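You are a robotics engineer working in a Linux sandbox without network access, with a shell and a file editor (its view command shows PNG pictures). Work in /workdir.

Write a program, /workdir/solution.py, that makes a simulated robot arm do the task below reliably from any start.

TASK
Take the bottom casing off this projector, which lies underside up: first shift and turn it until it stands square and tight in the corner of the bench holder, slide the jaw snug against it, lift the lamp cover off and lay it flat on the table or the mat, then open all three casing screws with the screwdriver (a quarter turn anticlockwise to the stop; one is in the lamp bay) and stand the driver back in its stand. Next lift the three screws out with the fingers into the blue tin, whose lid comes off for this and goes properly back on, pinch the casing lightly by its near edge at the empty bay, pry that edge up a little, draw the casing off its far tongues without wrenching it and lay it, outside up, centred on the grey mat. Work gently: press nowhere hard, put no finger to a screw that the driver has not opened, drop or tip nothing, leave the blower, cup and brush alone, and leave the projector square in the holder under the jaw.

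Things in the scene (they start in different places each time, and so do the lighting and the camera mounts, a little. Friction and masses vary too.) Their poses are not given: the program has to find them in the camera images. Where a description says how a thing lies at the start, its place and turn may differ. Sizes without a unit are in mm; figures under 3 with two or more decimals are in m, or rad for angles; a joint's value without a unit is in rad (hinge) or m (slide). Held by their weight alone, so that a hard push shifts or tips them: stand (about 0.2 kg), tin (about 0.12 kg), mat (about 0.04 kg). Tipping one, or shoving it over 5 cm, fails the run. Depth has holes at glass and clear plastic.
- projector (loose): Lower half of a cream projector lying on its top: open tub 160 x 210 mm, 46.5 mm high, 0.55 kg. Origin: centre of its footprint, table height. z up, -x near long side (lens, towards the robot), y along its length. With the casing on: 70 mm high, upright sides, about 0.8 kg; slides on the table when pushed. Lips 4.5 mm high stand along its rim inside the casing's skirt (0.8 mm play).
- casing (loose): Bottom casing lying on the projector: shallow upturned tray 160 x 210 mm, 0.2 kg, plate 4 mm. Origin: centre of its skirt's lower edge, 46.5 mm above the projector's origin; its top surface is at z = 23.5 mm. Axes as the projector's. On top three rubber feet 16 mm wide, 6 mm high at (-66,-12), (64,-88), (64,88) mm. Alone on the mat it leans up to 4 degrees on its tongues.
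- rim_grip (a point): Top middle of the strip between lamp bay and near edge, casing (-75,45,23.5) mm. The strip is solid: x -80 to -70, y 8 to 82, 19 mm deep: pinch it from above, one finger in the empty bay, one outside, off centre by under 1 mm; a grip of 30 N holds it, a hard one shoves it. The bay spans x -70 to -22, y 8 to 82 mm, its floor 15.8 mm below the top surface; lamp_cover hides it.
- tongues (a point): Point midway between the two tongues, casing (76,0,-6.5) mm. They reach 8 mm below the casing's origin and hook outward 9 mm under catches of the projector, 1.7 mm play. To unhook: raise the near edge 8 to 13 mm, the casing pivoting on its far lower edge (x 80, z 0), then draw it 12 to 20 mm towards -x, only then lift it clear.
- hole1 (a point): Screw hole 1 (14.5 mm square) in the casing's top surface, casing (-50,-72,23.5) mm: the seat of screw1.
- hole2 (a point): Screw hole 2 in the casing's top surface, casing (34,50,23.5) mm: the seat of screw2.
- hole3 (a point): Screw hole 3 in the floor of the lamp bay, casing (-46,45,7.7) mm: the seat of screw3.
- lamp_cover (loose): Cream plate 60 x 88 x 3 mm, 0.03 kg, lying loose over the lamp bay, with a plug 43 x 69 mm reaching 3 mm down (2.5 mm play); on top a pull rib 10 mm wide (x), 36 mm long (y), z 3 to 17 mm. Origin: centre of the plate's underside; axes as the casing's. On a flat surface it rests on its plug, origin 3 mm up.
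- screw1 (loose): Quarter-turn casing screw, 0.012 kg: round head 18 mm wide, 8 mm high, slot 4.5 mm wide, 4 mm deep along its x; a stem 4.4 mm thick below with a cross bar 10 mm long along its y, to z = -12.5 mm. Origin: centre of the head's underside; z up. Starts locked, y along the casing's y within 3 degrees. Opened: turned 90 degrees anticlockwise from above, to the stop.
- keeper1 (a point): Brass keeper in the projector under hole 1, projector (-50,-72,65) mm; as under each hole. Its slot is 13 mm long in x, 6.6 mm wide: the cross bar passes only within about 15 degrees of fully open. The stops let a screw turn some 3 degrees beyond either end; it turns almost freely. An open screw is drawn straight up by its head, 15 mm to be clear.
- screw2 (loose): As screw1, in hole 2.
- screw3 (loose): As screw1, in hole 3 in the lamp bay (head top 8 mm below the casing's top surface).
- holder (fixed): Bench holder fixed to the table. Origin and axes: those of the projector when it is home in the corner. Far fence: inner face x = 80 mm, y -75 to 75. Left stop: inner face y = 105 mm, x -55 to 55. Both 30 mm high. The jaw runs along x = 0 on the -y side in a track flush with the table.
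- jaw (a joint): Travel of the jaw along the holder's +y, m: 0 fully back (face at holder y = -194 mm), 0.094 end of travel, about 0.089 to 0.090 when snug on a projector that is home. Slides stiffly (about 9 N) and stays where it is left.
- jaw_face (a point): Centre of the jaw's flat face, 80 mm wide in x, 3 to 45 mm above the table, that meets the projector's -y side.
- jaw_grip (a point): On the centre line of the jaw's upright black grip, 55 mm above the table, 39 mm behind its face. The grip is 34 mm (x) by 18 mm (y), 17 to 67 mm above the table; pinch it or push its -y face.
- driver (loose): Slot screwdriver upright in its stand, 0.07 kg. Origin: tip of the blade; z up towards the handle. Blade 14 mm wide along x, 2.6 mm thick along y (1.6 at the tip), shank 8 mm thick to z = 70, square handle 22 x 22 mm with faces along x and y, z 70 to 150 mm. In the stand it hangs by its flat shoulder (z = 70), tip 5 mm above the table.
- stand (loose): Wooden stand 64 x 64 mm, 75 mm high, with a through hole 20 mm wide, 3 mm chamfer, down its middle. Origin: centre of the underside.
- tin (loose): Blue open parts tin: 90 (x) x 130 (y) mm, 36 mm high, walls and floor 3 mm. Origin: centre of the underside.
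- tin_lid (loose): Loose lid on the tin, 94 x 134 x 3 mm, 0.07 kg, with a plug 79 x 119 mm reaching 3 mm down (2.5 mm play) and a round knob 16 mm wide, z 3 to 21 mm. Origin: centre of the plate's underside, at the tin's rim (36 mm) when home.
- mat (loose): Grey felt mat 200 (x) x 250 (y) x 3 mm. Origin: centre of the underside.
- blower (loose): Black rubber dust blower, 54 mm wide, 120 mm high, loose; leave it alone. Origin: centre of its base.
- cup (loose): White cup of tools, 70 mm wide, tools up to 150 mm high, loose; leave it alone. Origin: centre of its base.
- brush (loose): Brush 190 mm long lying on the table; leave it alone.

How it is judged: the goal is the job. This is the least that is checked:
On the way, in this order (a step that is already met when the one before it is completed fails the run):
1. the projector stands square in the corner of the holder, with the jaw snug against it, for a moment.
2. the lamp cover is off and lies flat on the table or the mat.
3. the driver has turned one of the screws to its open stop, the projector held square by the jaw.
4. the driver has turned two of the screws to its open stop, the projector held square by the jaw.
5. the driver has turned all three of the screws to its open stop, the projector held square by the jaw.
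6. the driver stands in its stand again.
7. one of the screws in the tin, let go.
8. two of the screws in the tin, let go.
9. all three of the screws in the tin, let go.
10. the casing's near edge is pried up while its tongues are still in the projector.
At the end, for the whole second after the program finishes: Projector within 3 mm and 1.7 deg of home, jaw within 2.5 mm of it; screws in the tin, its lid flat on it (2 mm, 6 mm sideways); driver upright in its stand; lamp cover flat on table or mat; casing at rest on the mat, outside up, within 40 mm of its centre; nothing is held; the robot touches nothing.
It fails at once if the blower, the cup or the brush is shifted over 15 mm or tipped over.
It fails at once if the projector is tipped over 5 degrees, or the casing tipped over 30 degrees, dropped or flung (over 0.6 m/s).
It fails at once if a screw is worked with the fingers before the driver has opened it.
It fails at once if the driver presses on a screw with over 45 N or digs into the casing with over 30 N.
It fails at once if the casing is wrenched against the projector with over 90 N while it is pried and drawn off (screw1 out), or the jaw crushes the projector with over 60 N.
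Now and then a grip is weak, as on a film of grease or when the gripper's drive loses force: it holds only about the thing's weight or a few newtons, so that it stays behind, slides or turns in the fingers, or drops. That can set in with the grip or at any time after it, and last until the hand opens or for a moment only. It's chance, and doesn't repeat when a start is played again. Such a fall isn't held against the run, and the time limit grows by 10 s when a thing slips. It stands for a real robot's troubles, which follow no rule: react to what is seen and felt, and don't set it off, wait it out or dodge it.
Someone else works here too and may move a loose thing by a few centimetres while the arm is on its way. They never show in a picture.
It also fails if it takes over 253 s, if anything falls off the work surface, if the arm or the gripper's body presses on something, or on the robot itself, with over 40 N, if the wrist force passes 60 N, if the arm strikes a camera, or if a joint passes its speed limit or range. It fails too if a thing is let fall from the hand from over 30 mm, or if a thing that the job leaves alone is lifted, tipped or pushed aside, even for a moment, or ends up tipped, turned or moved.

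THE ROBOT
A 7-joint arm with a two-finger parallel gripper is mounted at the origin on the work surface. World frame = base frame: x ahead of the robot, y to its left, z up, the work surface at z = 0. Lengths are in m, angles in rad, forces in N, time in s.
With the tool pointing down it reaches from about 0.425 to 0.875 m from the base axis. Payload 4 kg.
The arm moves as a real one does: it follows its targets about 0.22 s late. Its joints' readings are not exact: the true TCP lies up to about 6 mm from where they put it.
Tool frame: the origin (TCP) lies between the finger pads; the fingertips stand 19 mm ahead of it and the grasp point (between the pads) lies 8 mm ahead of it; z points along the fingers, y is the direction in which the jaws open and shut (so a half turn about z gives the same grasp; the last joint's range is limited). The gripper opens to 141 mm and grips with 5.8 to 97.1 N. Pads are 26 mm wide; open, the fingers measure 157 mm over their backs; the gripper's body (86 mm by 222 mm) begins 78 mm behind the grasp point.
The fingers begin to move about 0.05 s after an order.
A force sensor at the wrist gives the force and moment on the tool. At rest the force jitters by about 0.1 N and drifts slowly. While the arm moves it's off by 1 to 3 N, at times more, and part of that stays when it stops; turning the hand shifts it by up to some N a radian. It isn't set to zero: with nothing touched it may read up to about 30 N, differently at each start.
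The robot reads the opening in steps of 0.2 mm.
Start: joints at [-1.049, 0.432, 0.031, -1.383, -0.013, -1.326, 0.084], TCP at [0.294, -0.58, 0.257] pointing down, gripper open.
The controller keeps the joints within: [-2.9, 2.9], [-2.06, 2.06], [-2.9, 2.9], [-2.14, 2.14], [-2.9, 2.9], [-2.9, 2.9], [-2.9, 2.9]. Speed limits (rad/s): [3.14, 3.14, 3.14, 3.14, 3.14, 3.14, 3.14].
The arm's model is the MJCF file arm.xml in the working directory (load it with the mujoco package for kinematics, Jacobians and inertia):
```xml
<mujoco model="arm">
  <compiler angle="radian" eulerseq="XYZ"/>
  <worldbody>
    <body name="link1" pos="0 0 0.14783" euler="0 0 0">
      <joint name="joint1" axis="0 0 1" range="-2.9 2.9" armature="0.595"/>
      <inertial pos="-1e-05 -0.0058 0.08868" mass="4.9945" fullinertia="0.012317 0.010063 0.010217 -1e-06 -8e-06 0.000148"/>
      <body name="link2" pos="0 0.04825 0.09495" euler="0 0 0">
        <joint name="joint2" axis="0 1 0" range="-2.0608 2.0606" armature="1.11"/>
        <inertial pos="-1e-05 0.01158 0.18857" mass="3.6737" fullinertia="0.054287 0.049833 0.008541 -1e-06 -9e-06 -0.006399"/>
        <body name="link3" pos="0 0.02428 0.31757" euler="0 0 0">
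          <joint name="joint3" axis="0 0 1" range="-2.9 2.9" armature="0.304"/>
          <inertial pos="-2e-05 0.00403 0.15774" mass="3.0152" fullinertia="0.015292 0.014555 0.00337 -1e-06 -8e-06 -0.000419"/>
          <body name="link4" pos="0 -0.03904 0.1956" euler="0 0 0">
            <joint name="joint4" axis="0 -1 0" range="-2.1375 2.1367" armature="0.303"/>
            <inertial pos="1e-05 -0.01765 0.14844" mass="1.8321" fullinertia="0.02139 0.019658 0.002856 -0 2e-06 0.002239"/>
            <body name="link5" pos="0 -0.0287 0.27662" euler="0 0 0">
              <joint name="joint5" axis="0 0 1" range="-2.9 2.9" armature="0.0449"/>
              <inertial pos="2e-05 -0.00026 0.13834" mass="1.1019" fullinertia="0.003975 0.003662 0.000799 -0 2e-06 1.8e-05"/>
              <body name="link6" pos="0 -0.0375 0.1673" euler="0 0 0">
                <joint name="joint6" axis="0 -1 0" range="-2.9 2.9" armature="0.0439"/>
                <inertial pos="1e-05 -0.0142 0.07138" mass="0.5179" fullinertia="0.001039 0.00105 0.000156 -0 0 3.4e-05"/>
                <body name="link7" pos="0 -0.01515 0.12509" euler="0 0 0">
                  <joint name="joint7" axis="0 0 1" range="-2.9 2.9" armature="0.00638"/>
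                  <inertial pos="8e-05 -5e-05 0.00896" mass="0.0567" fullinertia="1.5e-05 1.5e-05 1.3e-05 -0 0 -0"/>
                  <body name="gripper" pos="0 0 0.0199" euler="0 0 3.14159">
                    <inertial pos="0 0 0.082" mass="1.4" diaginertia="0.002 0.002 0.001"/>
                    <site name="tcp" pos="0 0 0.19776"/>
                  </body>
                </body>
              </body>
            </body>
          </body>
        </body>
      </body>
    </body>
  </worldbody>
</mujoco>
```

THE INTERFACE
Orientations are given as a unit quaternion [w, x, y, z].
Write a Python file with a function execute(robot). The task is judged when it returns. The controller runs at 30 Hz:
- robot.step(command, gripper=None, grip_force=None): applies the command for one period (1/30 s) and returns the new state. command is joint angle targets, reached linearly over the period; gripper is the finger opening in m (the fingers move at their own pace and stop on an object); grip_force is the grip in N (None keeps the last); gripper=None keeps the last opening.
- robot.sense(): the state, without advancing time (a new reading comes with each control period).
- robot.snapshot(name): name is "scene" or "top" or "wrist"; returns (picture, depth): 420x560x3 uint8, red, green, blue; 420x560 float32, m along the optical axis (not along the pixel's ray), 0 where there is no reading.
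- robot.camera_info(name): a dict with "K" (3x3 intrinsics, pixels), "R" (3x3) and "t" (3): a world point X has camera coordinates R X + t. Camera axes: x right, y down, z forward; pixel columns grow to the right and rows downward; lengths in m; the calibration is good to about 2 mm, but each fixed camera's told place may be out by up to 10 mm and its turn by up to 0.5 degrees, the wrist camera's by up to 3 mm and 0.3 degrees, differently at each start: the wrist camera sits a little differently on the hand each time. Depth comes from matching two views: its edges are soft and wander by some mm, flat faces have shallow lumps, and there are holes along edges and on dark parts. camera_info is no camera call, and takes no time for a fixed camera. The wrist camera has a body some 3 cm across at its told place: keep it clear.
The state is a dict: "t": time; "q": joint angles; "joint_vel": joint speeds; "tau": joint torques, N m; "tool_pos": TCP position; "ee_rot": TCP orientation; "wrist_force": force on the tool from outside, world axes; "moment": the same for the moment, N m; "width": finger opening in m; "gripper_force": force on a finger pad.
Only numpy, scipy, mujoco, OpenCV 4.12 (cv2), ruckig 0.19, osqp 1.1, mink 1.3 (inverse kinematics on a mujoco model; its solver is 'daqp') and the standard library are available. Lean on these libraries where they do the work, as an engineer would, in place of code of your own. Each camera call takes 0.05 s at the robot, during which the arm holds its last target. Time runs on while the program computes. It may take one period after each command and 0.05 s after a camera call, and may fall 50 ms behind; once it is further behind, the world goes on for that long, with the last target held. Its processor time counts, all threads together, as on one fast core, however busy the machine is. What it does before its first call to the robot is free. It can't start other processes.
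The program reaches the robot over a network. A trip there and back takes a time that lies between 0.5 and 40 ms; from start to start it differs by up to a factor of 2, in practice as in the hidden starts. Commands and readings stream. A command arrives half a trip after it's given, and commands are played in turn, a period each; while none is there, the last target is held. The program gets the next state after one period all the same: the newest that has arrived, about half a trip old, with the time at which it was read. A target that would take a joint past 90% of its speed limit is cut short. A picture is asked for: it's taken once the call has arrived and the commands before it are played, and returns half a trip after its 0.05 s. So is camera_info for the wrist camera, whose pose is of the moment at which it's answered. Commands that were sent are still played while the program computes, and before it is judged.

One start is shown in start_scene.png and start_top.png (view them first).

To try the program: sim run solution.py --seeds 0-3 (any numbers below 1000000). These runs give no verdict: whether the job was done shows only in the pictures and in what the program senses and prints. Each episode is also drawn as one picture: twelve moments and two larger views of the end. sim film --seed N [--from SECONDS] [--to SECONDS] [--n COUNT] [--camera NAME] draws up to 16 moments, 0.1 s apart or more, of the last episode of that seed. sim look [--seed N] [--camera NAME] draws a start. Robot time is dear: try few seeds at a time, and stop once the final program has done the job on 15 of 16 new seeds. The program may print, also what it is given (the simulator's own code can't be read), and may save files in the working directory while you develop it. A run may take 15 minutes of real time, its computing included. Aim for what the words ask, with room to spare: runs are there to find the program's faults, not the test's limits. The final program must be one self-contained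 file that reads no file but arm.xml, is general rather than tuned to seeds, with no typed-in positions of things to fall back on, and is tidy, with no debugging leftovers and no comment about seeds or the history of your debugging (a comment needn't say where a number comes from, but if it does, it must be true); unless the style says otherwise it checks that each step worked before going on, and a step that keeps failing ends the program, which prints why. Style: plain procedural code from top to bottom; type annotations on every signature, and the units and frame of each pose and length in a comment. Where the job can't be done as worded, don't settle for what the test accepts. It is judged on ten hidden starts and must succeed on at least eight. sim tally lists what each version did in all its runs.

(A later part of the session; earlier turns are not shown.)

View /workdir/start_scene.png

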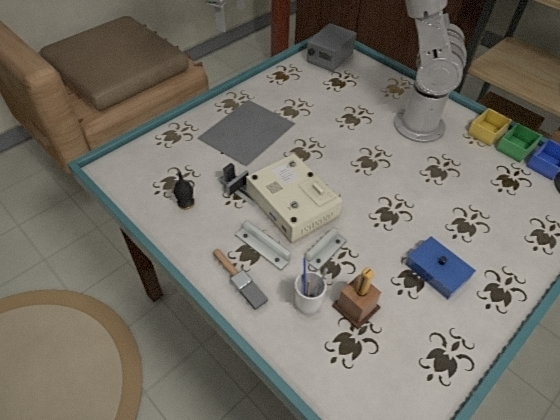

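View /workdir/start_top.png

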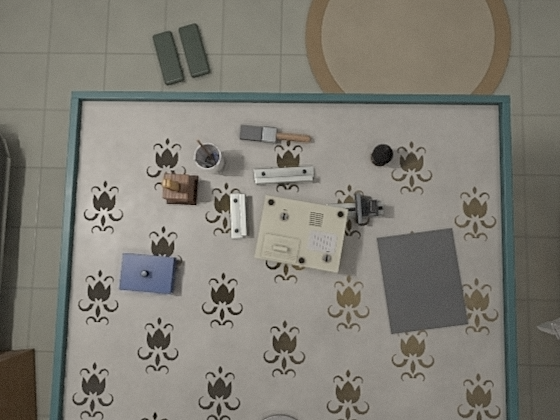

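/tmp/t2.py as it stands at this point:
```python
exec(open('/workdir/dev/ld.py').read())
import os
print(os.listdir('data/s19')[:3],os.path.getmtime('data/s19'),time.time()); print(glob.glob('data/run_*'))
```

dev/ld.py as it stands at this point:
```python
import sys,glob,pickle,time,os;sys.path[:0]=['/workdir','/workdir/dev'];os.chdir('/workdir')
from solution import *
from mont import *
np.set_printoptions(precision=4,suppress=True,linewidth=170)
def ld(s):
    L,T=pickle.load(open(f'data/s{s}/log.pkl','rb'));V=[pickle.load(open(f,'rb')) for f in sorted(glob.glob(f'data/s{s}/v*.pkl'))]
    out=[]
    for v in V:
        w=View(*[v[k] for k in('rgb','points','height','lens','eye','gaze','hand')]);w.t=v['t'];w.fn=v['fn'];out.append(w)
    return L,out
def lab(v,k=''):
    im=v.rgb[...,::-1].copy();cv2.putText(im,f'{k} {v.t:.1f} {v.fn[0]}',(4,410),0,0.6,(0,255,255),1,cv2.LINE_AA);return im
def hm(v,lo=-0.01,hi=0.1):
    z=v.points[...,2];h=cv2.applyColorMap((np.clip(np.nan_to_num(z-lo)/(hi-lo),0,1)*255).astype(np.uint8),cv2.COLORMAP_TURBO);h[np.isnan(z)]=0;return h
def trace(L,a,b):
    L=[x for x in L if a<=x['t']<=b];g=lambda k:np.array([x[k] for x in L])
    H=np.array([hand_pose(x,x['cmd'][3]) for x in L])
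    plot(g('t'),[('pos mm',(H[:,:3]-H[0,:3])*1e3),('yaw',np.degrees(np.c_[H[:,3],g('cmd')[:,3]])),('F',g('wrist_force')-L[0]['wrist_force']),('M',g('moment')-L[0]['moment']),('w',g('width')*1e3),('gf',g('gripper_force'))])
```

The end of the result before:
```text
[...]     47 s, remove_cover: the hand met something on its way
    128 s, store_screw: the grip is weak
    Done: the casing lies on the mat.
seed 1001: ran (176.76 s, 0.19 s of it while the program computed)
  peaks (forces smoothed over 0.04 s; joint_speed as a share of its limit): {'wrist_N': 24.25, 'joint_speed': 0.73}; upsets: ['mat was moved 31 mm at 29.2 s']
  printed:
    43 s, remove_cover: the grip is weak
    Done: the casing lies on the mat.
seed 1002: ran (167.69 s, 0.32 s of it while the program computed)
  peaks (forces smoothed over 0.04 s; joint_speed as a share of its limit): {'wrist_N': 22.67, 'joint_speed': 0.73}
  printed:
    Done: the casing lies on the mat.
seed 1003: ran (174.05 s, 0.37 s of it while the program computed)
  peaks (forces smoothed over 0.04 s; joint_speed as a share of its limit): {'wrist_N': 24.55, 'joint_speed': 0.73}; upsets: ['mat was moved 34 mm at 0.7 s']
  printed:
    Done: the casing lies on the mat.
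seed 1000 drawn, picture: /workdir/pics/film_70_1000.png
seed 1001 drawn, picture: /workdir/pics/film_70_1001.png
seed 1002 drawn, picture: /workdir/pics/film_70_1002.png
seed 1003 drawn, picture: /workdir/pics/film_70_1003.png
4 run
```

```bash
cd /workdir && sim film --seed 1000 --from 42 --to 50 --n 16 --camera wrist
```

View /workdir/pics/film_70_1000.png

```text
picture: /workdir/pics/part_8_1000.png
```

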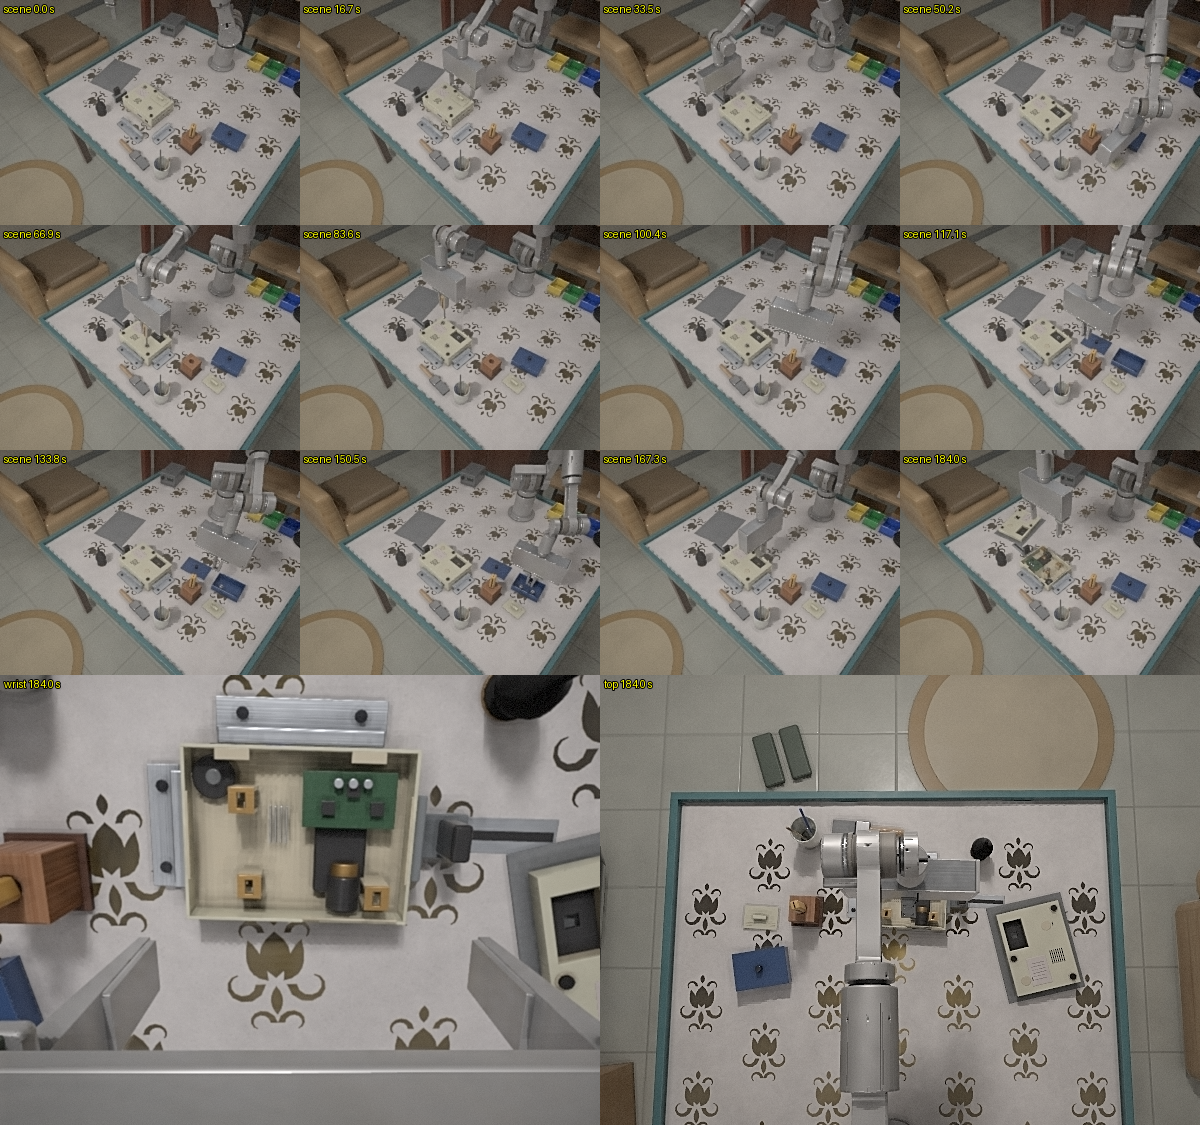

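View /workdir/pics/part_8_1000.png

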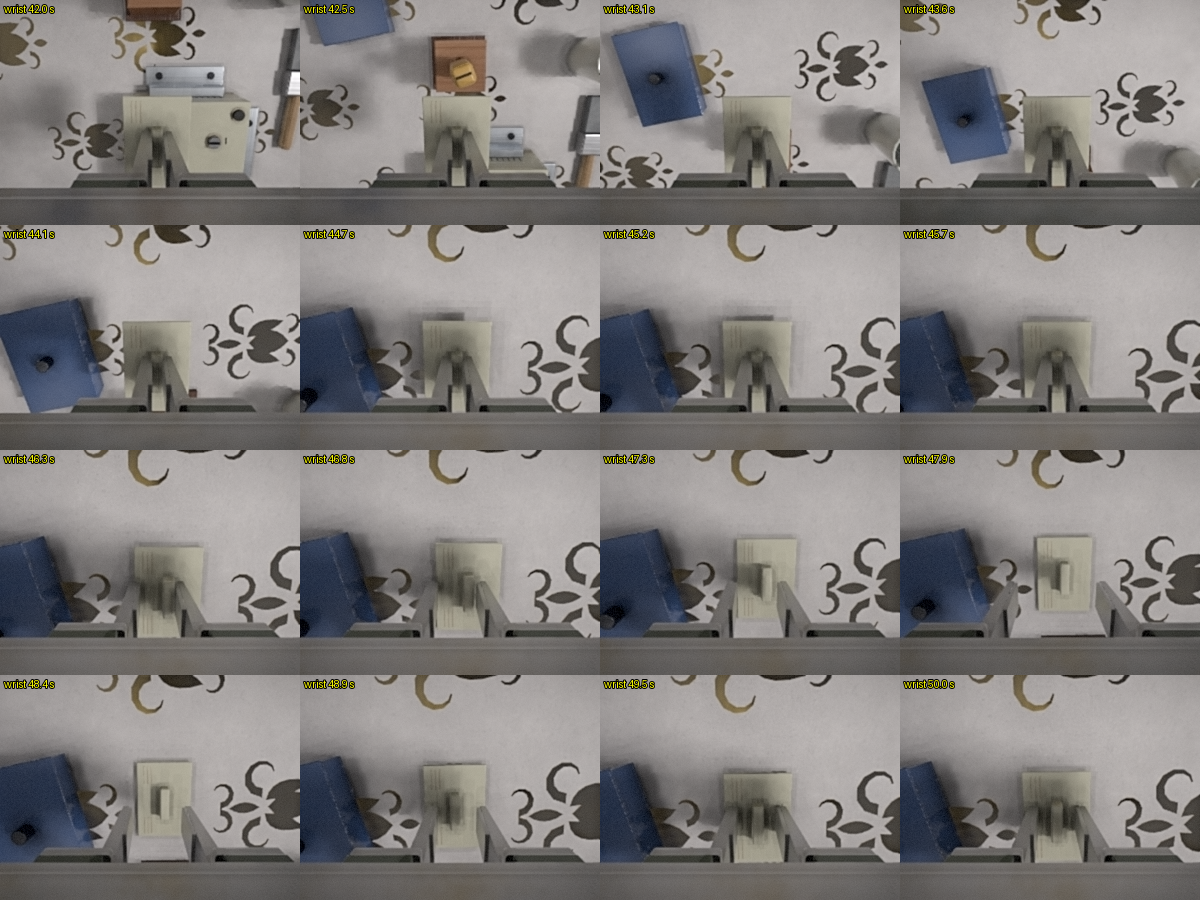

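```bash
cd /workdir && cat > /tmp/t6.py <<'E'
exec(open('/workdir/dev/ld.py').read())
for s in (1,2,9,19,20,21,22,23,17,18):
    L,T=pickle.load(open(f'data/s{s}/log.pkl','rb'));i=1;out=[]
    while i<len(L):
        if 'set_down' in L[i]['fn'] and 'press' in L[i]['fn']:
            j=i
            while 'press' in L[j]['fn']: j+=1
            k=j
            while 'go' not in L[k]['fn']: k+=1
            Fz=np.array([x['wrist_force'][2] for x in L[i:k+1]])-L[i-1]['wrist_force'][2]
            z=lambda x:hand_pose(x,0)[2]
            out.append('%s %4.1f/%4.1f dz%4.1f v%2.0f'%(L[i]['fn'][L[i]['fn'].index('set_down')+1][-5:],Fz.max(),Fz[-1],(z(L[j-1])-L[i-1]['cmd'][2]+0.02)*1e3,(z(L[j-4])-z(L[j-2]))*15e3));i=k
        i+=1
    print(s,' | '.join(out))
E
python /tmp/t6.py
```

```text
1 cover  9.7/-0.5 dz-0.1 v 7 | stand  7.9/ 1.2 dz-1.1 v 1 | stand  7.2/ 1.3 dz-0.7 v 2 | e_lid 11.8/ 0.1 dz-0.2 v 9 | screw  7.0/-0.6 dz-0.3 v10 | screw  8.4/-1.1 dz 0.1 v 4 | screw  8.3/-0.8 dz 0.1 v 9 | e_lid  8.7/-0.1 dz-0.1 v 7 | asing  3.2/ 2.2 dz-1.2 v25
2 cover  8.5/-0.8 dz-0.0 v 1 | _flat 12.2/ 0.0 dz 0.4 v10 | stand  5.3/ 1.1 dz-4.5 v 1 | stand  7.7/ 0.9 dz-0.3 v 1 | e_lid 12.0/ 0.8 dz-0.2 v 9 | screw  9.0/-0.9 dz-0.1 v 6 | screw  8.6/-0.1 dz-0.1 v 7 | screw  8.5/-0.3 dz 0.1 v 9 | e_lid 10.1/-0.1 dz-0.6 v 4 | asing 10.9/ 1.6 dz-5.1 v 9
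9 cover 14.3/ 2.0 dz-0.1 v 6 | stand  6.0/ 0.8 dz-0.2 v 9 | stand  7.1/ 1.9 dz 0.6 v 3 | e_lid  9.1/ 1.8 dz-0.1 v 2 | screw  0.7/ 0.7 dz-5.2 v 9 | screw  8.3/-0.5 dz-0.2 v 8 | screw  9.9/-0.2 dz-0.1 v 6 | e_lid  9.0/-1.0 dz-0.8 v 7 | asing 12.8/ 1.7 dz-5.1 v 8
19 cover 13.1/ 1.7 dz-0.1 v 7 | stand  8.8/-0.6 dz-0.1 v 2 | e_lid 10.8/-0.3 dz-0.2 v 9 | screw  7.7/-0.1 dz-0.0 v 1 | screw  6.5/-0.8 dz-0.0 v 1 | screw  5.4/-0.5 dz 0.2 v 9 | e_lid  6.8/ 1.8 dz-0.2 v 3 | asing 10.8/ 2.1 dz-0.1 v 8
20 cover 11.0/ 0.0 dz-0.1 v 7 | _flat 12.7/ 0.6 dz 0.2 v 8 | stand  7.8/ 0.7 dz-3.0 v 1 | stand  6.9/ 0.4 dz 0.8 v 5 | e_lid  7.4/ 2.0 dz-0.2 v 9 | screw  9.6/-0.7 dz-0.1 v 7 | screw  9.7/-1.5 dz 0.1 v 4 | screw  8.4/-0.3 dz 0.4 v10 | e_lid 10.9/-0.8 dz-0.2 v 4 | asing 11.9/ 1.7 dz-0.1 v 8
21 cover  9.3/ 0.7 dz 0.1 v 9 | stand  6.6/-0.0 dz 0.5 v 8 | e_lid  8.9/ 1.0 dz-0.2 v 7 | screw  5.2/-0.5 dz 0.0 v10 | screw  5.7/-0.4 dz 0.1 v 9 | screw  6.9/-1.2 dz 0.2 v 6 | e_lid  6.5/ 1.2 dz-0.1 v 7 | asing 10.8/ 3.2 dz-5.1 v 7
22 cover  8.1/-0.3 dz 0.0 v10 | stand  5.0/ 1.7 dz 0.1 v 9 | e_lid 10.7/ 1.5 dz-0.2 v 8 | screw  7.9/ 0.2 dz 0.0 v 9 | screw  7.5/-0.2 dz 0.1 v 8 | screw  7.4/-0.9 dz 0.1 v 9 | e_lid  7.6/ 0.2 dz-0.3 v 9 | asing 11.2/ 3.1 dz-0.0 v10
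23 cover 10.0/-0.2 dz-0.0 v 6 | stand  7.7/ 0.5 dz-2.1 v 6 | e_lid 14.8/-0.9 dz-0.3 v 4 | screw  7.0/-1.2 dz-0.2 v 2 | screw  6.1/-1.3 dz 0.1 v 4 | screw  5.8/-1.1 dz 0.1 v 8 | e_lid  6.4/-0.1 dz-0.3 v 3 | asing 10.7/ 3.0 dz 0.1 v10
17 cover 14.1/ 0.7 dz-0.2 v 8 | stand  6.2/ 0.2 dz-1.2 v 9 | e_lid 14.6/ 0.6 dz-0.2 v 4 | screw  5.4/ 0.1 dz 0.1 v10 | screw  7.2/-0.6 dz 0.1 v 1 | screw  5.8/-0.3 dz 0.1 v10 | e_lid  7.0/ 0.9 dz-0.1 v 2 | asing 11.2/ 2.2 dz-0.1 v 9
18 cover  7.9/ 0.3 dz 0.0 v10 | stand  6.7/ 1.7 dz 0.1 v 8 | e_lid 11.9/-0.7 dz-0.3 v 9 | screw  6.8/-1.2 dz 0.2 v 1 | screw  6.8/-0.9 dz 0.2 v 1 | screw  6.4/-0.5 dz 0.3 v 6 | e_lid  6.2/ 0.9 dz-0.1 v 6 | asing 11.4/ 2.9 dz-5.1 v 8 | asing 10.2/ 1.9 dz-5.1 v 8
```

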